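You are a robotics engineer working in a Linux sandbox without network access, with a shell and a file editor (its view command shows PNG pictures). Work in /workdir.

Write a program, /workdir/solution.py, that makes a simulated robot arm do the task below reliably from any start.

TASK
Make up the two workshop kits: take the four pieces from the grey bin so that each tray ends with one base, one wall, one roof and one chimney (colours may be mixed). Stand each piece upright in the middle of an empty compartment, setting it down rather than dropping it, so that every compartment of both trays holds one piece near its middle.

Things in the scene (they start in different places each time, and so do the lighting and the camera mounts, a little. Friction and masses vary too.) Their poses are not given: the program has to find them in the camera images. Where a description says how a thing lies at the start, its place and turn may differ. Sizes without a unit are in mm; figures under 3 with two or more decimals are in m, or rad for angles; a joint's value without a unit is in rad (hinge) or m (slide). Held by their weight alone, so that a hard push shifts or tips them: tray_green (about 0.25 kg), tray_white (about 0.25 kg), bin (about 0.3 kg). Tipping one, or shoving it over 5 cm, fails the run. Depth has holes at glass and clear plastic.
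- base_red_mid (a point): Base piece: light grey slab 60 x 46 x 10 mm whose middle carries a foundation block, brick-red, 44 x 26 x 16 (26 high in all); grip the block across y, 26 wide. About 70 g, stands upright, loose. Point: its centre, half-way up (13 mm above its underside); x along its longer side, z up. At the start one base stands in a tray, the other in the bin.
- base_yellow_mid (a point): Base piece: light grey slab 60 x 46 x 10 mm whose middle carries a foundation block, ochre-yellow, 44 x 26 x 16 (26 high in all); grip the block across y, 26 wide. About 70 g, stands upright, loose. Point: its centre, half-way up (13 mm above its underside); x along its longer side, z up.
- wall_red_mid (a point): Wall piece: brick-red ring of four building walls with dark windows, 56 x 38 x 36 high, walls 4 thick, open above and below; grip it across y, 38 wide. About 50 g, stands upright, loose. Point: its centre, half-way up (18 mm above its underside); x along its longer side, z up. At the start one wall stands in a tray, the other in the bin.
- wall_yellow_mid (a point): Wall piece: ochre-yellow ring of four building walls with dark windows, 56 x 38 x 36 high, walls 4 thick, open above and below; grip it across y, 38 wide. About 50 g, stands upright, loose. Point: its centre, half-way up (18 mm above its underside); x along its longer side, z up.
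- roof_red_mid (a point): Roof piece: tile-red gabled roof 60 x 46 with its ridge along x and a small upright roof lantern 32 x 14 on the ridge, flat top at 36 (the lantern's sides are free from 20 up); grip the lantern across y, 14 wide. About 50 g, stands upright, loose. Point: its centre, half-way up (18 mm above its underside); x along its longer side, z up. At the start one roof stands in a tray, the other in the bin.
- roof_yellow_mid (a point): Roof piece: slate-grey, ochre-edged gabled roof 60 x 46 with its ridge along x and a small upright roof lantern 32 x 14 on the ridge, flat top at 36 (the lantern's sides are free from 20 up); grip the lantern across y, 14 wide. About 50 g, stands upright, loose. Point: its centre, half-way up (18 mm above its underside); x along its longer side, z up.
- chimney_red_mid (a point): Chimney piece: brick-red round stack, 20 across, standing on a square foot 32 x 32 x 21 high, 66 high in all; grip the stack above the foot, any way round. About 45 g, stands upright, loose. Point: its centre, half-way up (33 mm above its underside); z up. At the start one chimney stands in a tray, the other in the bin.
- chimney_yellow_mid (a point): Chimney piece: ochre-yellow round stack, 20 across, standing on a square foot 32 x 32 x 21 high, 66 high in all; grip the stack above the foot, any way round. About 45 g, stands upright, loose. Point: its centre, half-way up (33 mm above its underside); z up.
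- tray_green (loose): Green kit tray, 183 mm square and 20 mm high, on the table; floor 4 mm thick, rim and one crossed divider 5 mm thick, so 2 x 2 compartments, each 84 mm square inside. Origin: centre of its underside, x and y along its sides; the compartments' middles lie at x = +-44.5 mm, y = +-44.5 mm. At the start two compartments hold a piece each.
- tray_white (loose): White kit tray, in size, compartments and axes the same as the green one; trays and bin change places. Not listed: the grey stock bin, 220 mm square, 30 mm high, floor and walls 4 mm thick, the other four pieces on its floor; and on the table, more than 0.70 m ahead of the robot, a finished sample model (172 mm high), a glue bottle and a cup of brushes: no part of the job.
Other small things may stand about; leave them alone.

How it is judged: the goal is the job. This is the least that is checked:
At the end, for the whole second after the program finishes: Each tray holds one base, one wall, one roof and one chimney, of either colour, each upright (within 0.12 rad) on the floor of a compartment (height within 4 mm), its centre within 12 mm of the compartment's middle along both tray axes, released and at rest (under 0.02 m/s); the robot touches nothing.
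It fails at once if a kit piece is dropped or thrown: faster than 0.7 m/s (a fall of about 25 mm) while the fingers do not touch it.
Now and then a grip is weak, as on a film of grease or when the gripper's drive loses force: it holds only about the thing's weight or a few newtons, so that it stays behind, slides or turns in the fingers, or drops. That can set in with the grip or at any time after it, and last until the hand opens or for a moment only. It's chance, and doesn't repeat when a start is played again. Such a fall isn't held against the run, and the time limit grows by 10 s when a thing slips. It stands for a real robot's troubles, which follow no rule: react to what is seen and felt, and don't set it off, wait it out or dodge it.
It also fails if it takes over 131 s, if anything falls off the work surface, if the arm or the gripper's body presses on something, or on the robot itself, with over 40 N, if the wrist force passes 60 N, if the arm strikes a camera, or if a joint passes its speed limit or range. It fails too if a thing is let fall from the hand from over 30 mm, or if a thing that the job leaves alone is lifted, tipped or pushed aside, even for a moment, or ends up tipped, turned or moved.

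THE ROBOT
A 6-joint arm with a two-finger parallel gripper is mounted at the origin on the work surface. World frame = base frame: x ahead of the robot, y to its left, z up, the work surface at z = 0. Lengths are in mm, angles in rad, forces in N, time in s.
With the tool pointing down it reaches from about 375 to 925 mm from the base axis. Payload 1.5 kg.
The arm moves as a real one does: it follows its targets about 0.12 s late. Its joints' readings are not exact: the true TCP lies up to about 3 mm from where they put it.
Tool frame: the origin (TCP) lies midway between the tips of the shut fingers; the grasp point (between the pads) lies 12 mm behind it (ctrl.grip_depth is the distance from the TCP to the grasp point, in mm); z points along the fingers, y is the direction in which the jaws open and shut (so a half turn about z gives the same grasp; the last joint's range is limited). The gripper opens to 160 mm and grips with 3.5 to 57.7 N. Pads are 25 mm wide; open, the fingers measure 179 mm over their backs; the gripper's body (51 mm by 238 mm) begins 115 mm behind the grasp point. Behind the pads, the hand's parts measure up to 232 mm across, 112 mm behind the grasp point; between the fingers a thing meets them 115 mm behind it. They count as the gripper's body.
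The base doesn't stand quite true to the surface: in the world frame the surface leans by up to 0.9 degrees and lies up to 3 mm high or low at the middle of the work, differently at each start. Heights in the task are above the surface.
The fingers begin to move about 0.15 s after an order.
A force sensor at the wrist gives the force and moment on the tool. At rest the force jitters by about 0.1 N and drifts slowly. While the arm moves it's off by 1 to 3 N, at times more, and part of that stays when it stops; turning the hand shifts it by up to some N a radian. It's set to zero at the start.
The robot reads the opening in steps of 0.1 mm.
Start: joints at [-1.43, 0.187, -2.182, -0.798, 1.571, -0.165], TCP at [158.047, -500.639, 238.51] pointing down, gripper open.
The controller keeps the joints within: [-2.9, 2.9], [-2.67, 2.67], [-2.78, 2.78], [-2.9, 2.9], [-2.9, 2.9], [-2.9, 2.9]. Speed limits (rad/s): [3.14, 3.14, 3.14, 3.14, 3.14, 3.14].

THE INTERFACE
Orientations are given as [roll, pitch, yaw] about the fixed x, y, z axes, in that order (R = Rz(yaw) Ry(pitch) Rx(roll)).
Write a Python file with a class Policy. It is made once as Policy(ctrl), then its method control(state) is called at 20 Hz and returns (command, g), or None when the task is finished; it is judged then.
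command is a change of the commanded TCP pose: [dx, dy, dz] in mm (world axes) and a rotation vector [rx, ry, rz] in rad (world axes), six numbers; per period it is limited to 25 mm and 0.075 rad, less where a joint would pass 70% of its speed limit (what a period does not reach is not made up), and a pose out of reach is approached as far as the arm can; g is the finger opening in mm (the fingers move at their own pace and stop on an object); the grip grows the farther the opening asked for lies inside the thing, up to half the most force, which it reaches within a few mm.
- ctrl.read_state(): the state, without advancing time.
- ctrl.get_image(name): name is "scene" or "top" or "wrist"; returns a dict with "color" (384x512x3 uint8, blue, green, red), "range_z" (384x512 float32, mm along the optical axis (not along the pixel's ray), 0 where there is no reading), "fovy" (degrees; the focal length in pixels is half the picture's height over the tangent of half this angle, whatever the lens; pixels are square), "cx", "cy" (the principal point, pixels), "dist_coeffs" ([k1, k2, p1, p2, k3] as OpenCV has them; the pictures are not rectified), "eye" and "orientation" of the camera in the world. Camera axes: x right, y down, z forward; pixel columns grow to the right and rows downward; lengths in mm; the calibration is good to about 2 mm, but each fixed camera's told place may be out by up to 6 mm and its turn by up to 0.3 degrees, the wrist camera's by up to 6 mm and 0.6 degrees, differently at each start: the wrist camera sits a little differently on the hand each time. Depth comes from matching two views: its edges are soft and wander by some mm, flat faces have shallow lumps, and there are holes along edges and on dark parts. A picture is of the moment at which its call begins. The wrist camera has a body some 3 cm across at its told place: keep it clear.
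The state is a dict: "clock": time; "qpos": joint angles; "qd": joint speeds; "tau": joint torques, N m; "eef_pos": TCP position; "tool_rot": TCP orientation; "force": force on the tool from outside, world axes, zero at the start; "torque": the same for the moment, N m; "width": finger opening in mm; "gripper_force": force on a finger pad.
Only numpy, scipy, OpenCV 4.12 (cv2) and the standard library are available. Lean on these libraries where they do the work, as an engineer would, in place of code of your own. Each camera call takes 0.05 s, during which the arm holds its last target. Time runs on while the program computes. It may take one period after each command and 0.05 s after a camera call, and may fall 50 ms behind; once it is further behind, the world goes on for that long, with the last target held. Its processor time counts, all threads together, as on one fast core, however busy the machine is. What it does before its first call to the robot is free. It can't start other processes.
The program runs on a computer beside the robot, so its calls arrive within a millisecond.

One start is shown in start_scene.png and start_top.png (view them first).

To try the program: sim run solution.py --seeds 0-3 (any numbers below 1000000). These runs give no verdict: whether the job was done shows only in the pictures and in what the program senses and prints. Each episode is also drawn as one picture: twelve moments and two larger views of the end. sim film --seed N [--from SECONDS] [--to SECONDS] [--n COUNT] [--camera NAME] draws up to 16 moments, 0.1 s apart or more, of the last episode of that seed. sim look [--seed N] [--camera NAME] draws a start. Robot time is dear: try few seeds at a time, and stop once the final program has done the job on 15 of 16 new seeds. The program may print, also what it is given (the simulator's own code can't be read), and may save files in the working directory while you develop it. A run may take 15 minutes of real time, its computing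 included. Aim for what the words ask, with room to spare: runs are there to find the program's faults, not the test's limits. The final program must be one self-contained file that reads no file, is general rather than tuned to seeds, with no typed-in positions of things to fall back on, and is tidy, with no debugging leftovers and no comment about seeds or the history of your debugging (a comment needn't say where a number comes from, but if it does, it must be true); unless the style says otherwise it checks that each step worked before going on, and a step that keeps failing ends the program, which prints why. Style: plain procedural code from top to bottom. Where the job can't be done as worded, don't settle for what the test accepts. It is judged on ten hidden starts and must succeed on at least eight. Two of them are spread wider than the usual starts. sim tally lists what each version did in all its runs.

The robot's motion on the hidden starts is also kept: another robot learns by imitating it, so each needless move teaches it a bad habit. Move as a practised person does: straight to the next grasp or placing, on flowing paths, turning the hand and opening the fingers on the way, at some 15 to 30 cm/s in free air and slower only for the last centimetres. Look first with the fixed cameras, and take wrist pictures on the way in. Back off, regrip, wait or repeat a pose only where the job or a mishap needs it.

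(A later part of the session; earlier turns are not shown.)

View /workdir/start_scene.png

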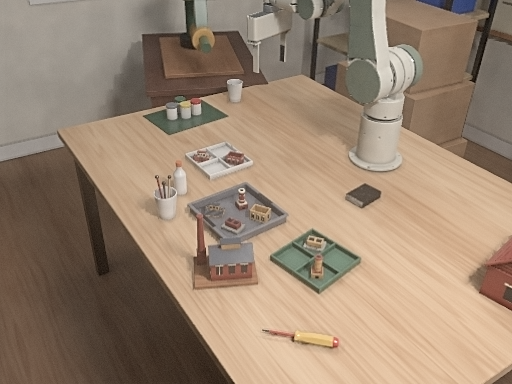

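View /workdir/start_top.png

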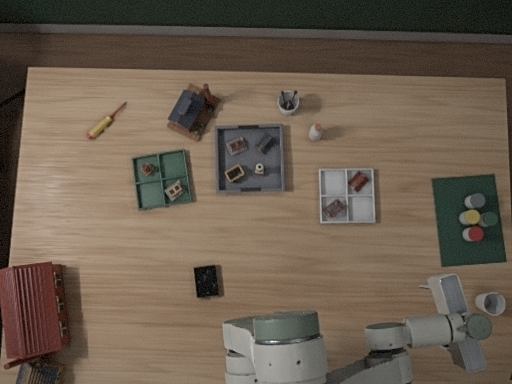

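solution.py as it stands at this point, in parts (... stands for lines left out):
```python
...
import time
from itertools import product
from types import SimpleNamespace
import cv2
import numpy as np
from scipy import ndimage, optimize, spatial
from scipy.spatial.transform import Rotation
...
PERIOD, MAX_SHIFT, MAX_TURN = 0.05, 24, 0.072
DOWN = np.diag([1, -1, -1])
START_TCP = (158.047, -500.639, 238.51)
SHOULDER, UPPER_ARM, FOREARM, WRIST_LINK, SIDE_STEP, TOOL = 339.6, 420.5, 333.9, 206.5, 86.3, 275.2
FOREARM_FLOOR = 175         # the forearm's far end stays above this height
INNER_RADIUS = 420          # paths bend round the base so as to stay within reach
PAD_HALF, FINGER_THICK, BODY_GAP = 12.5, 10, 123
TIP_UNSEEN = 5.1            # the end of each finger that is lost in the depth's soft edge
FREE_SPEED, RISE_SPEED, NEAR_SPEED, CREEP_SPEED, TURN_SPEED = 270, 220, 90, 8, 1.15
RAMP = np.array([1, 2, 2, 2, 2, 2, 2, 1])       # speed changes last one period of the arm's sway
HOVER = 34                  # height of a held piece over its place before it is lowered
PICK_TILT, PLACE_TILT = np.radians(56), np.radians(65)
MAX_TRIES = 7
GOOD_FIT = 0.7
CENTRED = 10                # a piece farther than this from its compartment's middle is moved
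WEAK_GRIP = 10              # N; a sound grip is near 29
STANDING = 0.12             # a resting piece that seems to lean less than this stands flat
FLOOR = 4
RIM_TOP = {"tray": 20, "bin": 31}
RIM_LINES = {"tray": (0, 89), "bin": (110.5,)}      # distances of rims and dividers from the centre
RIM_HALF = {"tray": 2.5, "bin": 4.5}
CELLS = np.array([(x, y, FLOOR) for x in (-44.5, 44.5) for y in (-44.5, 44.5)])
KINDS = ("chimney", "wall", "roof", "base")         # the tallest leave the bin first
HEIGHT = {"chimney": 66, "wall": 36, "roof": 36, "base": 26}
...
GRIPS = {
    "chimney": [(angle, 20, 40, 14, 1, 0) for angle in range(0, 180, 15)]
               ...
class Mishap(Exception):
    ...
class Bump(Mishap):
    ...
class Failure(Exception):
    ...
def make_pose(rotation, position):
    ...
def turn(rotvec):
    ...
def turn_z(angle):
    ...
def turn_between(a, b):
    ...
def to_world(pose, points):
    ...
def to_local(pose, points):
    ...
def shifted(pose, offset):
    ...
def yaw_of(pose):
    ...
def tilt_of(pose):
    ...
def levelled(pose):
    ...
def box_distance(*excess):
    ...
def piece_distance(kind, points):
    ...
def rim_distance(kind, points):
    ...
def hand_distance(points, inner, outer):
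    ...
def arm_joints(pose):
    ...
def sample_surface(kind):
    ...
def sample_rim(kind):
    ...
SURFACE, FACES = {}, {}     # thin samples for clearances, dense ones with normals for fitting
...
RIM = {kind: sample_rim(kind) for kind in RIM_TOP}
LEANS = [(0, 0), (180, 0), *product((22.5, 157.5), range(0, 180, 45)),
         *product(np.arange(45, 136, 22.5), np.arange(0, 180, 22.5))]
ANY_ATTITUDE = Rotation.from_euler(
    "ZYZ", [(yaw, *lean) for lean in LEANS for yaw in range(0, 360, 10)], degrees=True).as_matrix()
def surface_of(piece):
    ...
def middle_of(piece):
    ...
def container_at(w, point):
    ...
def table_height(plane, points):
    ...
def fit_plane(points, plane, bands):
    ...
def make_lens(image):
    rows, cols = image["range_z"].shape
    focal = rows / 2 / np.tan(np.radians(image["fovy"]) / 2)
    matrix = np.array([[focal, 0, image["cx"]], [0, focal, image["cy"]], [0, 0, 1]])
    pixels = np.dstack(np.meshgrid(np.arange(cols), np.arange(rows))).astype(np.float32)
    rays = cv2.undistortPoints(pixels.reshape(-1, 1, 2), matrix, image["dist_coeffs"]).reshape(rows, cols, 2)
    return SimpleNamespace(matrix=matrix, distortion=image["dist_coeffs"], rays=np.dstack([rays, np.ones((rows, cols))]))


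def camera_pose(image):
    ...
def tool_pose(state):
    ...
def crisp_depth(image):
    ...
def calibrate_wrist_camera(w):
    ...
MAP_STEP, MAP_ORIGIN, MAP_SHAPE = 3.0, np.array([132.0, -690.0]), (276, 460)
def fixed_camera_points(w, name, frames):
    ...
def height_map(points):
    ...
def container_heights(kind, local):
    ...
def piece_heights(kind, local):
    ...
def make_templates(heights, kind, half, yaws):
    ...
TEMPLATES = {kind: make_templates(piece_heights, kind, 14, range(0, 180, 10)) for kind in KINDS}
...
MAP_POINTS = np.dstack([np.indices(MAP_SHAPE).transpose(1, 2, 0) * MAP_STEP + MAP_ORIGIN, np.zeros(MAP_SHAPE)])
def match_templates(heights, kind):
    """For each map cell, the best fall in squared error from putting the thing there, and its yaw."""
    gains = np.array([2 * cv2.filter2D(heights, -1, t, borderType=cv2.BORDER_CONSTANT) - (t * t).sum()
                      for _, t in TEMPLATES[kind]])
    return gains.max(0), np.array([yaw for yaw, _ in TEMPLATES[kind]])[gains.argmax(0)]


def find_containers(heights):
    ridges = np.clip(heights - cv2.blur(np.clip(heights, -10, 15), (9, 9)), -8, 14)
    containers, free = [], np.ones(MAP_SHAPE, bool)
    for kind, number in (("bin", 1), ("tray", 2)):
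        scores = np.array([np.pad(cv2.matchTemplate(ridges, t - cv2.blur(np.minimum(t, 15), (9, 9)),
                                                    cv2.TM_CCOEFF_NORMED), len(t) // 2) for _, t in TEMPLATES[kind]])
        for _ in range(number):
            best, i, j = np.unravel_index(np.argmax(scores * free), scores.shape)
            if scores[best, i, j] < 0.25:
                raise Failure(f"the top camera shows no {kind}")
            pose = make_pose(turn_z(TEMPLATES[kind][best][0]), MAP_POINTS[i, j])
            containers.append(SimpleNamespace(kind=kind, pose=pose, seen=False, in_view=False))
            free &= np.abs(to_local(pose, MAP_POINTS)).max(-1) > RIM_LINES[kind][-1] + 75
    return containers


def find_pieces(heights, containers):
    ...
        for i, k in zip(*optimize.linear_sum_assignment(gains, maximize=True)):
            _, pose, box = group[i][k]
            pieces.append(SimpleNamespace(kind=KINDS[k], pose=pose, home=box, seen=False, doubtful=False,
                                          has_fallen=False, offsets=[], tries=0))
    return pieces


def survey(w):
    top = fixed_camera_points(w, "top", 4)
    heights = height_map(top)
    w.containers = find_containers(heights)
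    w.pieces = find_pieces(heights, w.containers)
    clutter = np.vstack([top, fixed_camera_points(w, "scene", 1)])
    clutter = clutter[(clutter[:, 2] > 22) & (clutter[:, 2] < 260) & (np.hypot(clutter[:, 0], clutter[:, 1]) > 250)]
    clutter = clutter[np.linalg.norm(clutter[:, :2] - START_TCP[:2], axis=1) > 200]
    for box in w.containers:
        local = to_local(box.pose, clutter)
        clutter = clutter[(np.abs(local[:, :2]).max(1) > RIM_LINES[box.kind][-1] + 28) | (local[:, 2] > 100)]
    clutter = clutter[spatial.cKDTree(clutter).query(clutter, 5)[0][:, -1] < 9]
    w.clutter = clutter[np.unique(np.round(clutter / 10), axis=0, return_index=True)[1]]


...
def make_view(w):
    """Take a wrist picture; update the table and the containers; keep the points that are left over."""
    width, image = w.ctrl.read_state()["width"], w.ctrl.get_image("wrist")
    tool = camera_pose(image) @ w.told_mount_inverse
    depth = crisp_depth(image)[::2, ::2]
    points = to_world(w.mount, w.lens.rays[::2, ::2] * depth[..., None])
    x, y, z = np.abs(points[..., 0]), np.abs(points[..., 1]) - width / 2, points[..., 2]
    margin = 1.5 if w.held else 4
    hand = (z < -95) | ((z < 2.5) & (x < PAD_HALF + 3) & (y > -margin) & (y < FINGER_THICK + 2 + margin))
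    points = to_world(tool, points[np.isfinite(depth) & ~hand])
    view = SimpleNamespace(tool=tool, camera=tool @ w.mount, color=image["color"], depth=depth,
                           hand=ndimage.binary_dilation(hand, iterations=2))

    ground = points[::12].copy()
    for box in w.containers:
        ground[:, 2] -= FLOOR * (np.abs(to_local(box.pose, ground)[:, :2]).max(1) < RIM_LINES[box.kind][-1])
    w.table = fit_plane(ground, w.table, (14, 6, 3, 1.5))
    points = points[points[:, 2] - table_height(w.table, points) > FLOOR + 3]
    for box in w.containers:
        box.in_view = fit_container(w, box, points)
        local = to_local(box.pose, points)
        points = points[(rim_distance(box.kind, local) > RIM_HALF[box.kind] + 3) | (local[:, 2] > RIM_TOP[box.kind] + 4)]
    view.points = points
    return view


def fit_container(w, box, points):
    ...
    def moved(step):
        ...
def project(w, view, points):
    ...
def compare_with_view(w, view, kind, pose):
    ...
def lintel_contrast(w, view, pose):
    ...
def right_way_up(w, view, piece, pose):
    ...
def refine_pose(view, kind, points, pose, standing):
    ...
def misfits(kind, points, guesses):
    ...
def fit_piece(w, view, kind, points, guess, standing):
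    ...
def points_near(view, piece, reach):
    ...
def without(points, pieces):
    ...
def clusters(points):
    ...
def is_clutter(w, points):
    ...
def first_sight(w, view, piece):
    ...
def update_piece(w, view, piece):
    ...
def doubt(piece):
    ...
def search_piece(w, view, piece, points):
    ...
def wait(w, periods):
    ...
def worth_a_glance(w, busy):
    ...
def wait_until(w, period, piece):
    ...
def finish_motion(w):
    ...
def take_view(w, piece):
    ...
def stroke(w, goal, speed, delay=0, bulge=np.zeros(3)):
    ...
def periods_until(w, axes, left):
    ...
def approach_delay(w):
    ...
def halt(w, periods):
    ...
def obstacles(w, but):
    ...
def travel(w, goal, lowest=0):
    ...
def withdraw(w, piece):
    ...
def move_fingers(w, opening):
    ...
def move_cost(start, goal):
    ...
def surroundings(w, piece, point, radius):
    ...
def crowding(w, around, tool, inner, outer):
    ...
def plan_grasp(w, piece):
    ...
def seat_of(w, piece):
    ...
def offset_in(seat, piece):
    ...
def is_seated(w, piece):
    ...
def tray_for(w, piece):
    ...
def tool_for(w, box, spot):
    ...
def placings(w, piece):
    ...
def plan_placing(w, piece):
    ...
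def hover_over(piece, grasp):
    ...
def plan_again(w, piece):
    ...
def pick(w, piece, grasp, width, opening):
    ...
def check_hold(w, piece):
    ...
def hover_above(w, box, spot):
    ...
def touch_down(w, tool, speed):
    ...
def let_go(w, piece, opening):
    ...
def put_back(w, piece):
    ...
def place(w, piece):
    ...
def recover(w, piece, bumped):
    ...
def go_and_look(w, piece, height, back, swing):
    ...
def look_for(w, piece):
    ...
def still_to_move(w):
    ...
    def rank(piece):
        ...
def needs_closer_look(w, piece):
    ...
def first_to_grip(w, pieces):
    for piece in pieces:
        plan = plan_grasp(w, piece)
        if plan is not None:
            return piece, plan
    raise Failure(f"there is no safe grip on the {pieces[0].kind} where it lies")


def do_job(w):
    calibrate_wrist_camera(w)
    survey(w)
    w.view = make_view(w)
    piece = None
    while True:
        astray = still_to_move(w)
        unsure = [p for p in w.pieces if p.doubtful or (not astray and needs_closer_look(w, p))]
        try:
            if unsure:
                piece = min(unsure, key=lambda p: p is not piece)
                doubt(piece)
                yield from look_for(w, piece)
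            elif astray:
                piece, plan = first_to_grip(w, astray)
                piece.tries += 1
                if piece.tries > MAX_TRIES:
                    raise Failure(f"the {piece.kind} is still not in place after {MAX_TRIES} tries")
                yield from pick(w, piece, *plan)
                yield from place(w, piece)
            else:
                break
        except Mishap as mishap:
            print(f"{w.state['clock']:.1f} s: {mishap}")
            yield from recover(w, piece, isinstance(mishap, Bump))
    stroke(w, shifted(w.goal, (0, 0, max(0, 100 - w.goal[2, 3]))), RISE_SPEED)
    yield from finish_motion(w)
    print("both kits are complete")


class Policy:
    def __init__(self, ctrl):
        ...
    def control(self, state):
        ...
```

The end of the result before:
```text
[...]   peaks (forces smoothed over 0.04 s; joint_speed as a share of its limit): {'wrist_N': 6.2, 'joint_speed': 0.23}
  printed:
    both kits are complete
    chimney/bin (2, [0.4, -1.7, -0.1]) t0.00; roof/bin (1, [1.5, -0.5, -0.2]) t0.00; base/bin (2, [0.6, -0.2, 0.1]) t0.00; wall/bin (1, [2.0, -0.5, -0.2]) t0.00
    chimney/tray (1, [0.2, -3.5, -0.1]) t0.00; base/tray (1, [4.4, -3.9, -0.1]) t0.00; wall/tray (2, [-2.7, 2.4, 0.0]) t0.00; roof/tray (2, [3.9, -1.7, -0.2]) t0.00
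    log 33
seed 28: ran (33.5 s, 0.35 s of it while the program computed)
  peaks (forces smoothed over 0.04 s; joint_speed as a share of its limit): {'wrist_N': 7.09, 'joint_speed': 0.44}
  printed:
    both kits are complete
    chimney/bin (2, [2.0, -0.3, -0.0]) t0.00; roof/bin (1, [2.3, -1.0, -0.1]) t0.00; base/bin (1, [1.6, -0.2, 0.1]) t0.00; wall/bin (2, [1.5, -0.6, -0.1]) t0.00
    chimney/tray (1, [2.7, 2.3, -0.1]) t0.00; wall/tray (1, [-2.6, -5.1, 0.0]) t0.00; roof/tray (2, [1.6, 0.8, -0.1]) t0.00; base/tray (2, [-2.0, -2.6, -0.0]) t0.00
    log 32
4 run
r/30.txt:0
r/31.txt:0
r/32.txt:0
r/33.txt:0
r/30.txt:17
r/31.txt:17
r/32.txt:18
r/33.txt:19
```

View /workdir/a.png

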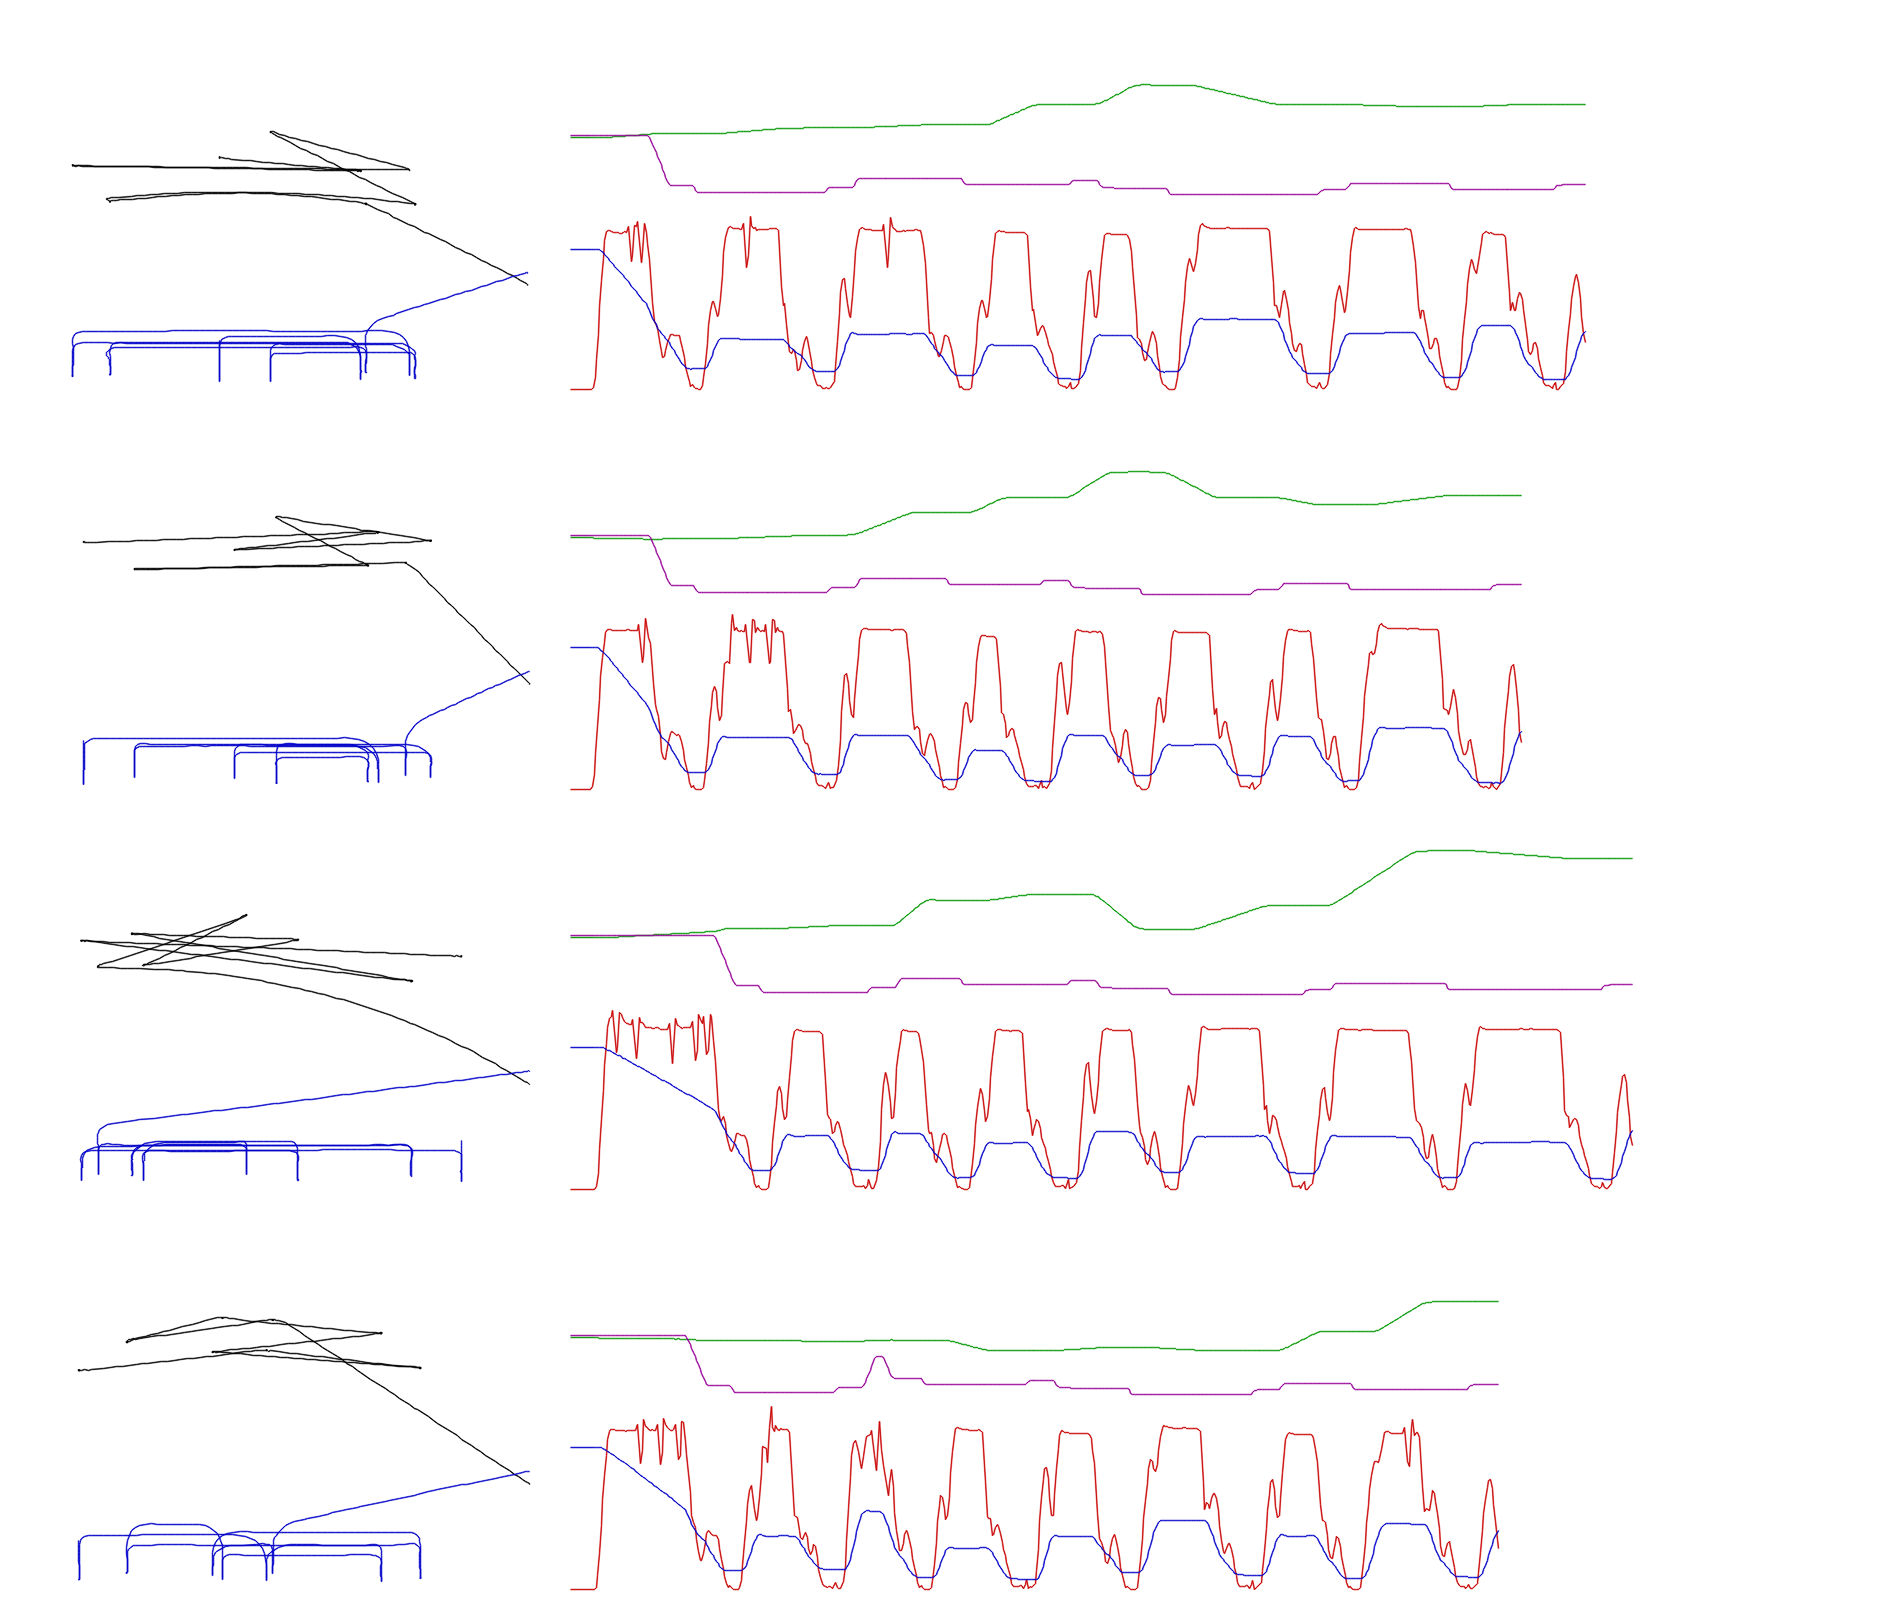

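```bash
cd /workdir; cat edh.py - > ed13.py <<'E'
rep('''    print("both kits are complete")
''','''    worst = max(np.abs(offset_in(seat_of(w, p), p)[:2]).max() for p in w.pieces)
    print(f"both kits are complete; every piece is within {worst:.1f} mm of its compartment's middle")
''')
rep("    return SimpleNamespace(matrix=matrix, distortion=image[\"dist_coeffs\"], rays=np.dstack([rays, np.ones((rows, cols))]))",
    "    rays = np.dstack([rays, np.ones((rows, cols))])\n    return SimpleNamespace(matrix=matrix, distortion=image[\"dist_coeffs\"], rays=rays)")
rep("        points = points[(rim_distance(box.kind, local) > RIM_HALF[box.kind] + 3) | (local[:, 2] > RIM_TOP[box.kind] + 4)]",
    "        off_rim = rim_distance(box.kind, local) > RIM_HALF[box.kind] + 3\n        points = points[off_rim | (local[:, 2] > RIM_TOP[box.kind] + 4)]")
rep("def find_containers(heights):\n","def find_containers(heights):\n    \"\"\"The bin and then the two trays, found by the pattern of their rims.\"\"\"\n")
rep("def survey(w):\n","def survey(w):\n    \"\"\"Find containers and pieces, and note everything else that stands on the table as clutter to avoid.\"\"\"\n")
rep("def do_job(w):\n","def do_job(w):\n    \"\"\"Look first; then move one piece after another, finding again any that has gone astray.\"\"\"\n")
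open('solution.py','w').write(s)
E
python3 ed13.py; awk 'length>120' solution.py; wc -l solution.py; sed -n 1,60p solution.py; sim run solution.py --seeds 100-115 | tee fin.txt | grep -v -e printed: -e drawn | cut -c1-200
```

```text
1252 solution.py
"""Make up two workshop kits: move the four pieces from the bin into the trays' empty compartments.

The fixed cameras give the rough layout. Wrist pictures taken on the way in refine it by fitting
shape models to the depth. The job is a generator, do_job, which yields once per control period.
Lengths are in mm; poses are 4 x 4 matrices; a piece's origin is the centre of its underside.
"""
import time
from itertools import product
from types import SimpleNamespace

import cv2
import numpy as np
from scipy import ndimage, optimize, spatial
from scipy.spatial.transform import Rotation

cv2.setNumThreads(1)

# ---------------------------------------------------------------- robot and things

PERIOD, MAX_SHIFT, MAX_TURN = 0.05, 24, 0.072
DOWN = np.diag([1, -1, -1])
START_TCP = (158.047, -500.639, 238.51)
SHOULDER, UPPER_ARM, FOREARM, WRIST_LINK, SIDE_STEP, TOOL = 339.6, 420.5, 333.9, 206.5, 86.3, 275.2
FOREARM_FLOOR = 175         # the forearm's far end stays above this height
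INNER_RADIUS = 420          # paths bend round the base so as to stay within reach
PAD_HALF, FINGER_THICK, BODY_GAP = 12.5, 10, 123
TIP_UNSEEN = 5.1            # the end of each finger that is lost in the depth's soft edge
FREE_SPEED, RISE_SPEED, NEAR_SPEED, CREEP_SPEED, TURN_SPEED = 270, 220, 90, 8, 1.15
RAMP = np.array([1, 2, 2, 2, 2, 2, 2, 1])       # speed changes last one period of the arm's sway
HOVER = 34                  # height of a held piece over its place before it is lowered
PICK_TILT, PLACE_TILT = np.radians(56), np.radians(65)
MAX_TRIES = 7
GOOD_FIT = 0.7
CENTRED = 10                # a piece farther than this from its compartment's middle is moved
WEAK_GRIP = 10              # N; a sound grip is near 29
STANDING = 0.12             # a resting piece that seems to lean less than this stands flat

FLOOR = 4
RIM_TOP = {"tray": 20, "bin": 31}
RIM_LINES = {"tray": (0, 89), "bin": (110.5,)}      # distances of rims and dividers from the centre
RIM_HALF = {"tray": 2.5, "bin": 4.5}
CELLS = np.array([(x, y, FLOOR) for x in (-44.5, 44.5) for y in (-44.5, 44.5)])
KINDS = ("chimney", "wall", "roof", "base")         # the tallest leave the bin first
HEIGHT = {"chimney": 66, "wall": 36, "roof": 36, "base": 26}

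# Grips: direction of closing about the piece's z, width, height of the gripped part's middle, how far the
# fingertips pass that middle at best and at least, and a cost that keeps the spare grips for mishaps.
GRIPS = {
    "chimney": [(angle, 20, 40, 14, 1, 0) for angle in range(0, 180, 15)]
               + [(0, 32, 11, 3, -8, 4), (90, 32, 11, 3, -8, 4)],
    "wall": [(90, 38, 22, 8, -6, 0), (0, 56, 22, 4, -6, 3)],
    "roof": [(90, 14, 28, 5.5, -2, 0), (0, 33, 29, 5, -2, 3), (0, 60, 10, 4, -4, 5)],
    "base": [(90, 26, 18, 5, -2, 0), (0, 44, 18, 5, -2, 3), (90, 46, 6, 4, -4, 5), (0, 60, 6, 4, -4, 5)],
}


class Mishap(Exception):
    """A step went wrong in a way that a fresh look and another try can mend."""


seed 100: ran (37.04 s, 0.64 s of it while the program computed)
  peaks (forces smoothed over 0.04 s; joint_speed as a share of its limit): {'wrist_N': 7.1, 'joint_speed': 0.25}
    12.3 s: the grip on the wall is weak; putting it back
    both kits are complete; every piece is within 4.8 mm of its compartment's middle
seed 101: ran (33.77 s, 0.33 s of it while the program computed)
  peaks (forces smoothed over 0.04 s; joint_speed as a share of its limit): {'wrist_N': 5.07, 'joint_speed': 0.22}
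    both kits are complete; every piece is within 5.1 mm of its compartment's middle
seed 102: ran (33.89 s, 0.24 s of it while the program computed)
  peaks (forces smoothed over 0.04 s; joint_speed as a share of its limit): {'wrist_N': 5.04, 'joint_speed': 0.28}
    both kits are complete; every piece is within 7.1 mm of its compartment's middle
seed 103: ran (36.98 s, 0.38 s of it while the program computed)
  peaks (forces smoothed over 0.04 s; joint_speed as a share of its limit): {'wrist_N': 8.46, 'joint_speed': 0.31}
    both kits are complete; every piece is within 6.4 mm of its compartment's middle
seed 104: ran (32.57 s, 0.53 s of it while the program computed)
  peaks (forces smoothed over 0.04 s; joint_speed as a share of its limit): {'wrist_N': 5.32, 'joint_speed': 0.45}
    both kits are complete; every piece is within 9.2 mm of its compartment's middle
seed 105: ran (32.61 s, 0.36 s of it while the program computed)
  peaks (forces smoothed over 0.04 s; joint_speed as a share of its limit): {'wrist_N': 5.99, 'joint_speed': 0.48}
    both kits are complete; every piece is within 3.5 mm of its compartment's middle
seed 106: ran (36.49 s, 0.24 s of it while the program computed)
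  peaks (forces smoothed over 0.04 s; joint_speed as a share of its limit): {'wrist_N': 7.94, 'joint_speed': 0.35}
    both kits are complete; every piece is within 7.4 mm of its compartment's middle
seed 107: ran (35.76 s, 0.31 s of it while the program computed)
  peaks (forces smoothed over 0.04 s; joint_speed as a share of its limit): {'wrist_N': 6.7, 'joint_speed': 0.45}
    19.4 s: the grip on the roof is weak; putting it back
    both kits are complete; every piece is within 5.2 mm of its compartment's middle
seed 108: ran (35.95 s, 0.3 s of it while the program computed)
  peaks (forces smoothed over 0.04 s; joint_speed as a share of its limit): {'wrist_N': 4.49, 'joint_speed': 0.3}
    both kits are complete; every piece is within 5.3 mm of its compartment's middle
seed 109: ran (34.43 s, 0.47 s of it while the program computed)
  peaks (forces smoothed over 0.04 s; joint_speed as a share of its limit): {'wrist_N': 6.17, 'joint_speed': 0.34}
    both kits are complete; every piece is within 5.3 mm of its compartment's middle
seed 110: ran (30.05 s, 0.25 s of it while the program computed)
  peaks (forces smoothed over 0.04 s; joint_speed as a share of its limit): {'wrist_N': 11.62, 'joint_speed': 0.36}
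    both kits are complete; every piece is within 5.6 mm of its compartment's middle
seed 111: ran (33.26 s, 0.26 s of it while the program computed)
  peaks (forces smoothed over 0.04 s; joint_speed as a share of its limit): {'wrist_N': 5.9, 'joint_speed': 0.33}
    both kits are complete; every piece is within 4.3 mm of its compartment's middle
seed 112: ran (33.19 s, 0.34 s of it while the program computed)
  peaks (forces smoothed over 0.04 s; joint_speed as a share of its limit): {'wrist_N': 6.95, 'joint_speed': 0.31}
    both kits are complete; every piece is within 4.4 mm of its compartment's middle
seed 113: ran (32.78 s, 0.43 s of it while the program computed)
  peaks (forces smoothed over 0.04 s; joint_speed as a share of its limit): {'wrist_N': 8.39, 'joint_speed': 0.46}
    both kits are complete; every piece is within 5.0 mm of its compartment's middle
seed 114: ran (33.52 s, 0.28 s of it while the program computed)
  peaks (forces smoothed over 0.04 s; joint_speed as a share of its limit): {'wrist_N': 8.74, 'joint_speed': 0.25}
    11.6 s: the grip on the wall is weak; putting it back
    both kits are complete; every piece is within 4.8 mm of its compartment's middle
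seed 115: ran (38.8 s, 0.25 s of it while the program computed)
  peaks (forces smoothed over 0.04 s; joint_speed as a share of its limit): {'wrist_N': 6.84, 'joint_speed': 0.34}
    both kits are complete; every piece is within 5.8 mm of its compartment's middle
16 run
```

```bash
cd /workdir; python3 - <<'E'
import cv2,numpy as np,re
F=re.findall(r'seed (\d+) drawn, picture: (\S+)',open('fin.txt').read());T=[]
for s,f in F:
    I=cv2.imread(f);top=cv2.resize(I[795:995,700:1120],None,fx=1.5,fy=1.5,interpolation=cv2.INTER_CUBIC);sc=cv2.resize(I[510:640,985:1175],(438,300),interpolation=cv2.INTER_CUBIC)
    J=np.hstack([top,sc]);cv2.putText(J,s,(5,22),0,.8,(0,255,255),2);T.append(J)
print(len(T))
for n,o in(('a',0),('b',8)): cv2.imwrite(n+'.png',np.vstack([np.hstack(T[i:i+2]) for i in range(o,o+8,2)]))
E
sim tally | tail -25
```

View /workdir/a.png

View /workdir/b.png

```text
16
versions 1-2: 13 runs
version 3, probe3.py: 2 runs, on seeds 1,5; peak wrist force 20 N, highest fall 0 mm, largest shift of a thing to be left alone 0 mm
version 4, dbg.py: 1 runs, on seeds 0; peak wrist force 8 N, highest fall 0 mm, largest shift of a thing to be left alone 0 mm
version 5, dbg.py: 1 runs, on seeds 2; peak wrist force 7 N, highest fall 0 mm, largest shift of a thing to be left alone 0 mm
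version 6, dbg.py: 6 runs, on seeds 3-8; peak wrist force 9 N, highest fall 0 mm, largest shift of a thing to be left alone 0 mm
version 7, dbg.py: 4 runs, on seeds 3,9-11; peak wrist force 20 N, highest fall 0 mm, largest shift of a thing to be left alone 0 mm
version 8, dbgi.py: 2 runs, on seeds 11-12; peak wrist force 32 N, highest fall 69 mm, largest shift of a thing to be left alone 0 mm
version 9, dbgi.py: 4 runs, on seeds 12-15; peak wrist force 7 N, highest fall 72 mm, largest shift of a thing to be left alone 0 mm
version 10, dbgi.py: 4 runs, on seeds 15-18; peak wrist force 8 N, highest fall 74 mm, largest shift of a thing to be left alone 2 mm
version 11, dbgi.py: 2 runs, on seeds 16,18; peak wrist force 8 N, highest fall 70 mm, largest shift of a thing to be left alone 0 mm
version 12, dbg.py: 8 runs, on seeds 19-26; peak wrist force 8 N, highest fall 0 mm, largest shift of a thing to be left alone 0 mm
version 13, dbg.py: 4 runs, on seeds 21-22,27-28; peak wrist force 7 N, highest fall 0 mm, largest shift of a thing to be left alone 0 mm
version 14, solution.py as it stands: 16 runs, on seeds 100-115; peak wrist force 12 N, highest fall 0 mm, largest shift of a thing to be left alone 0 mm
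```

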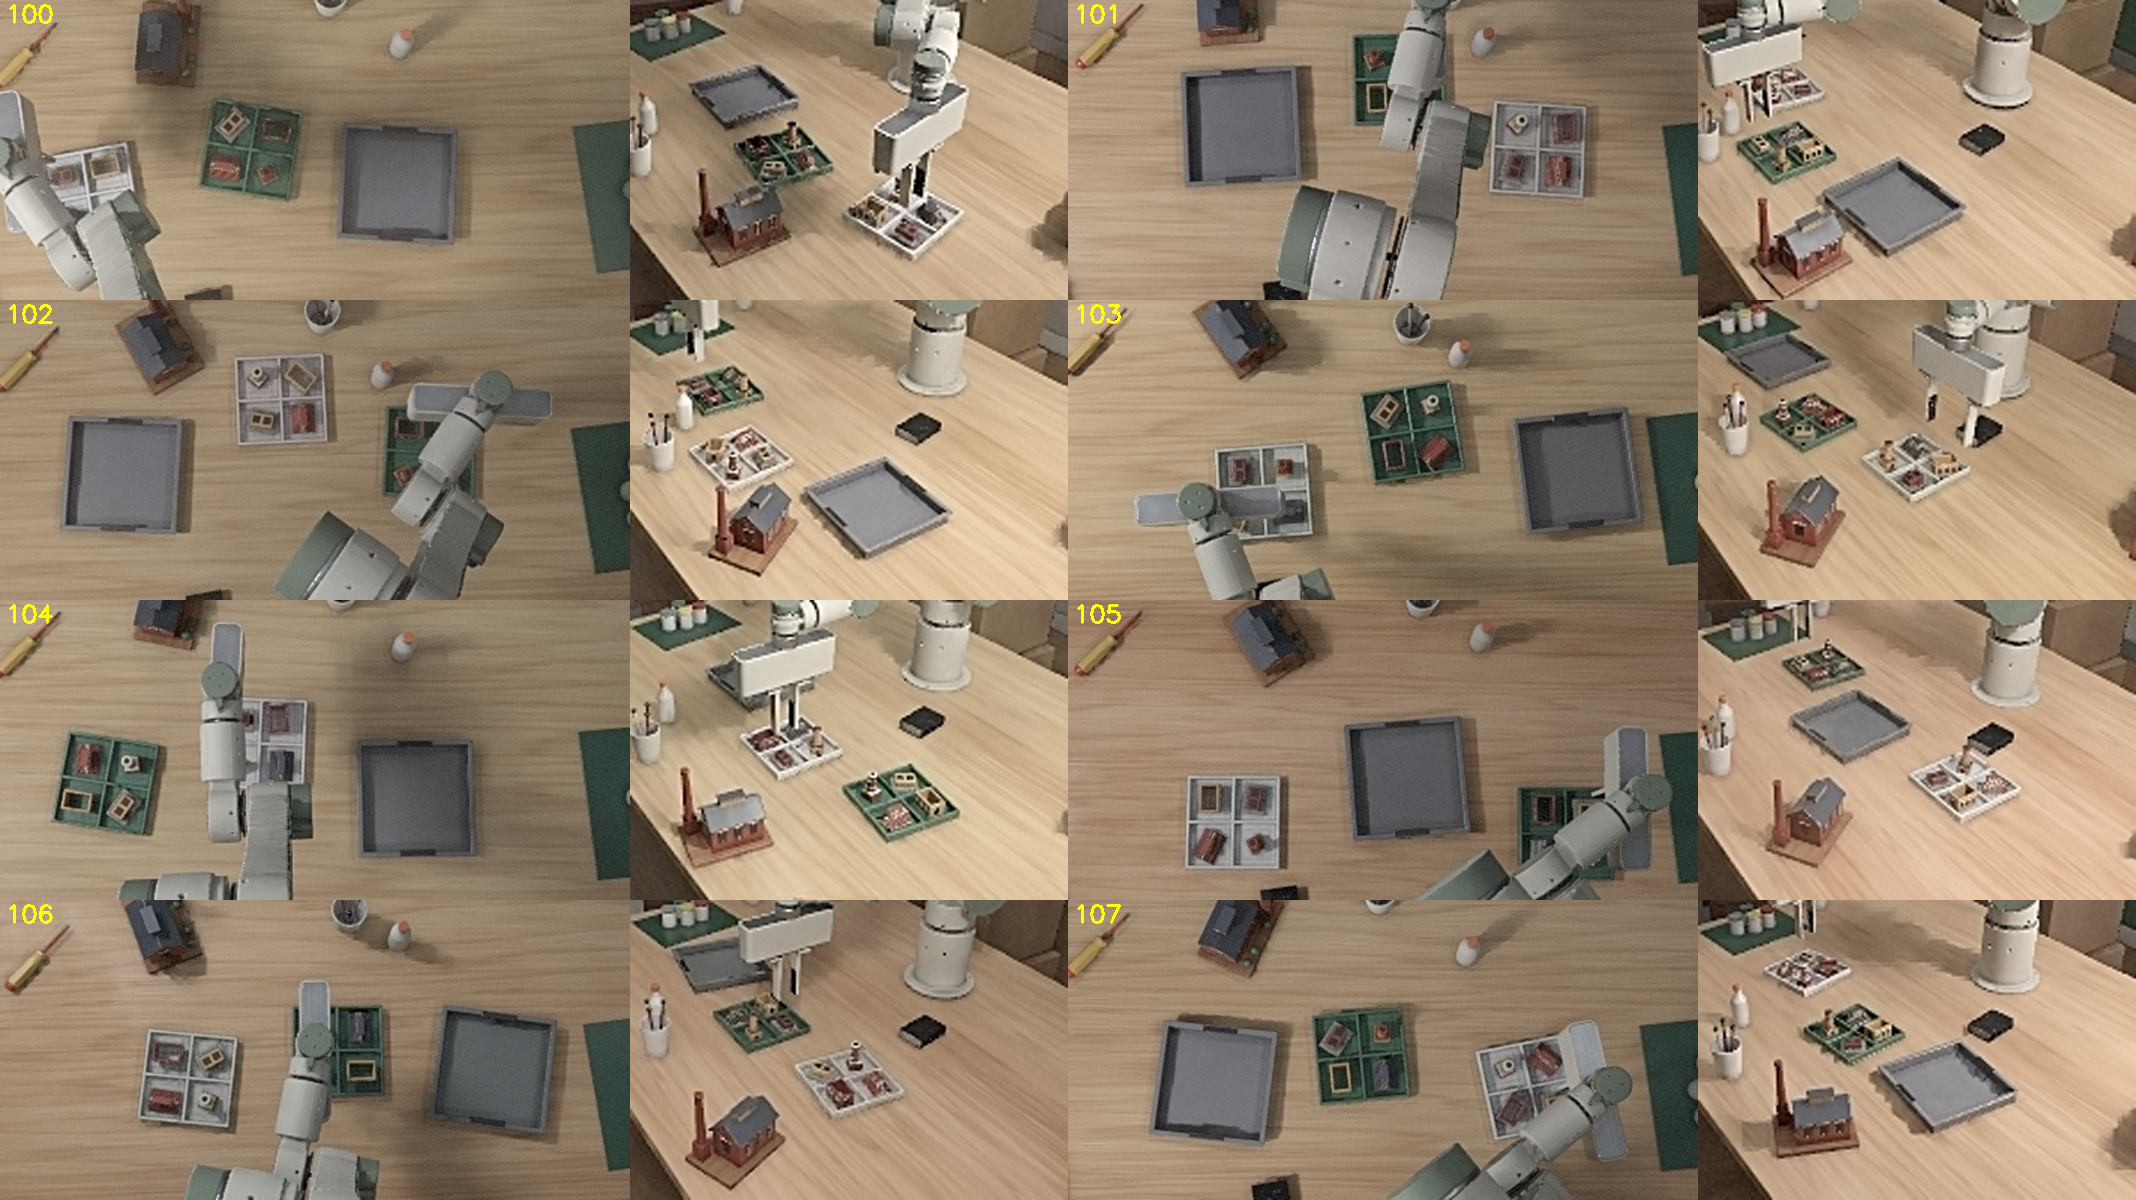

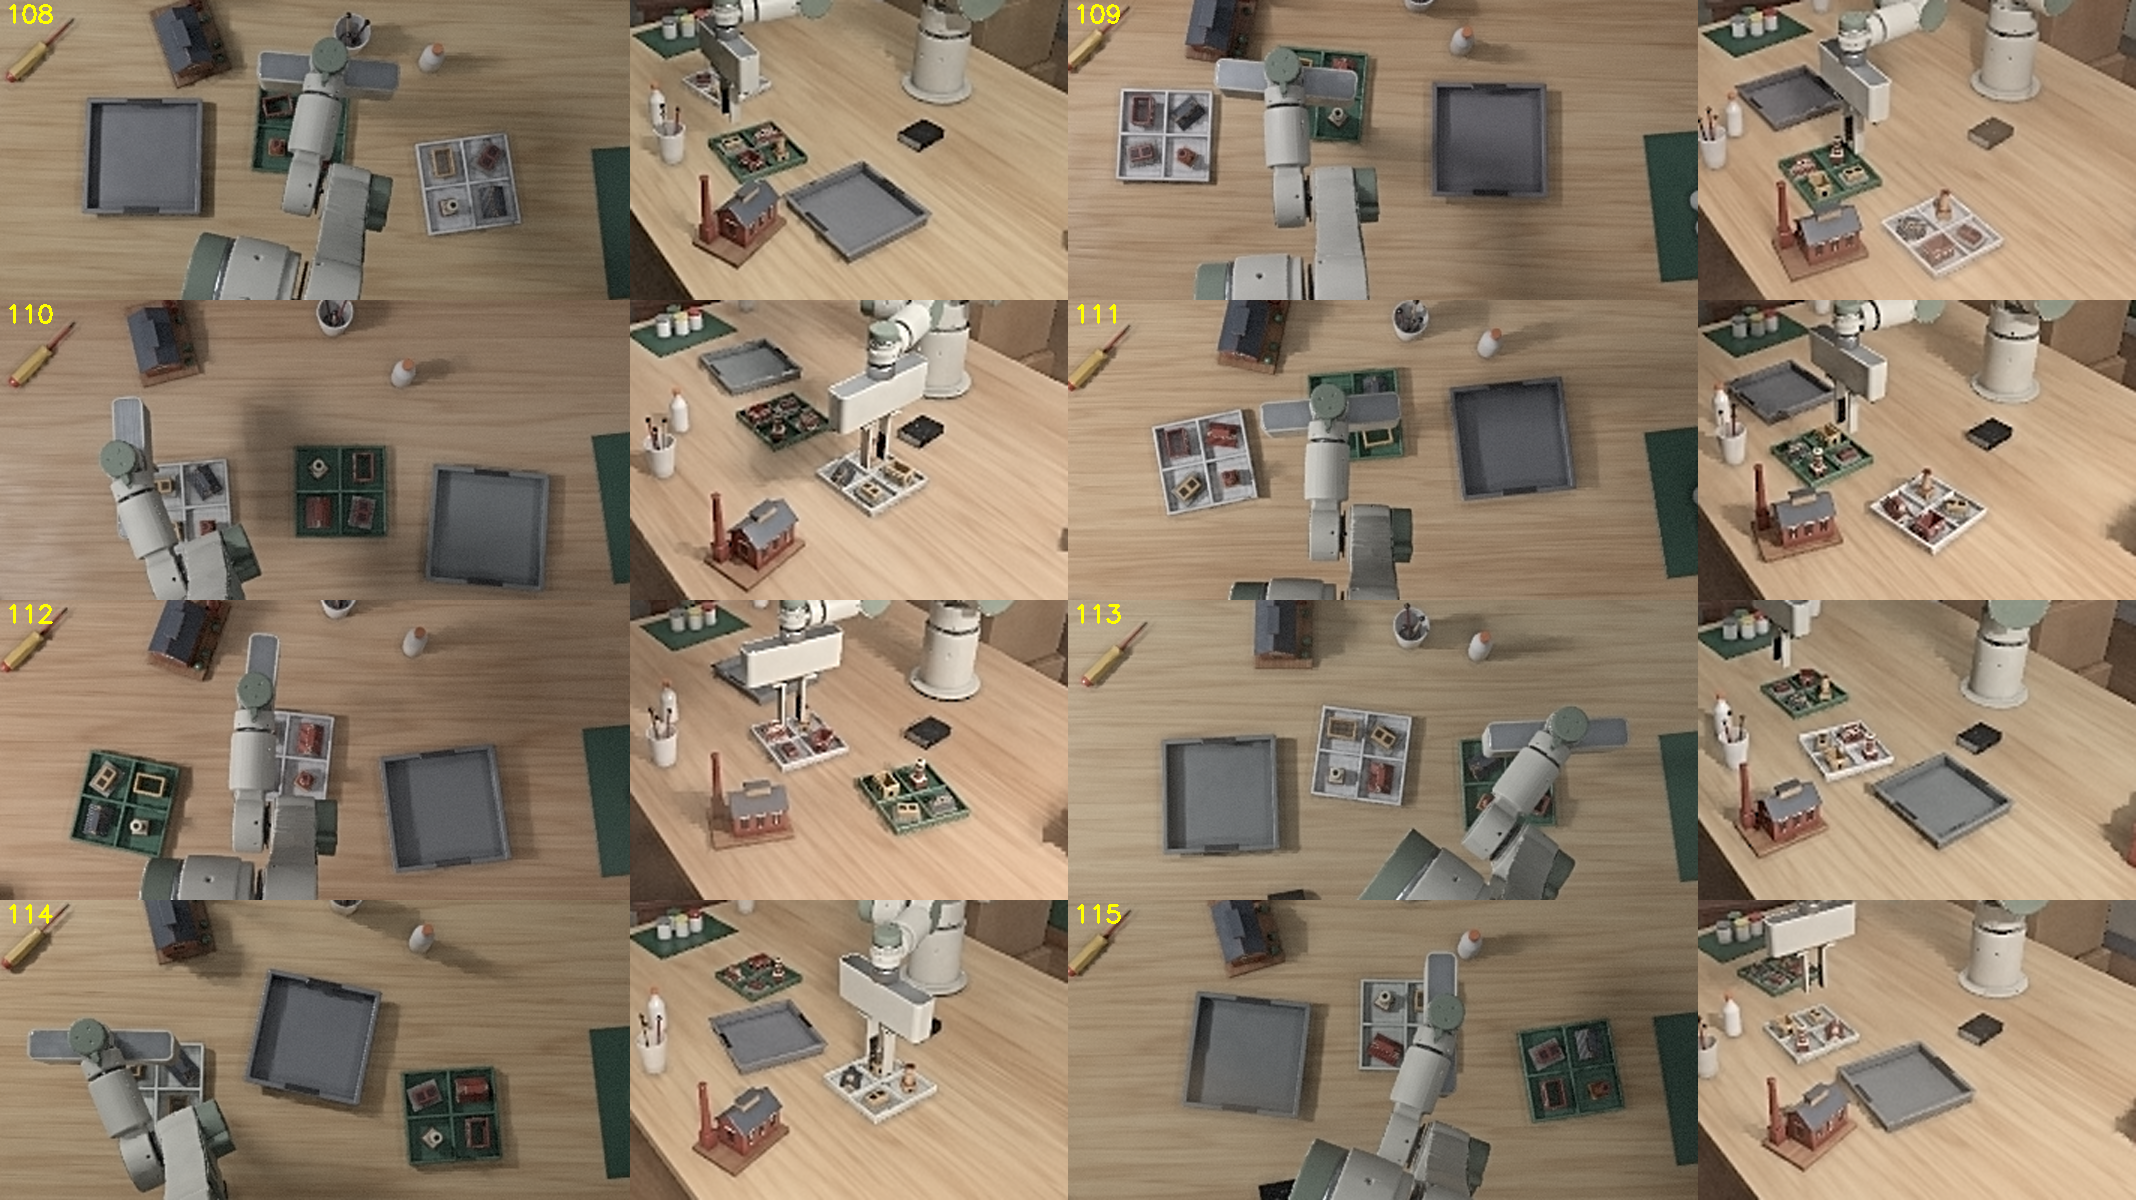

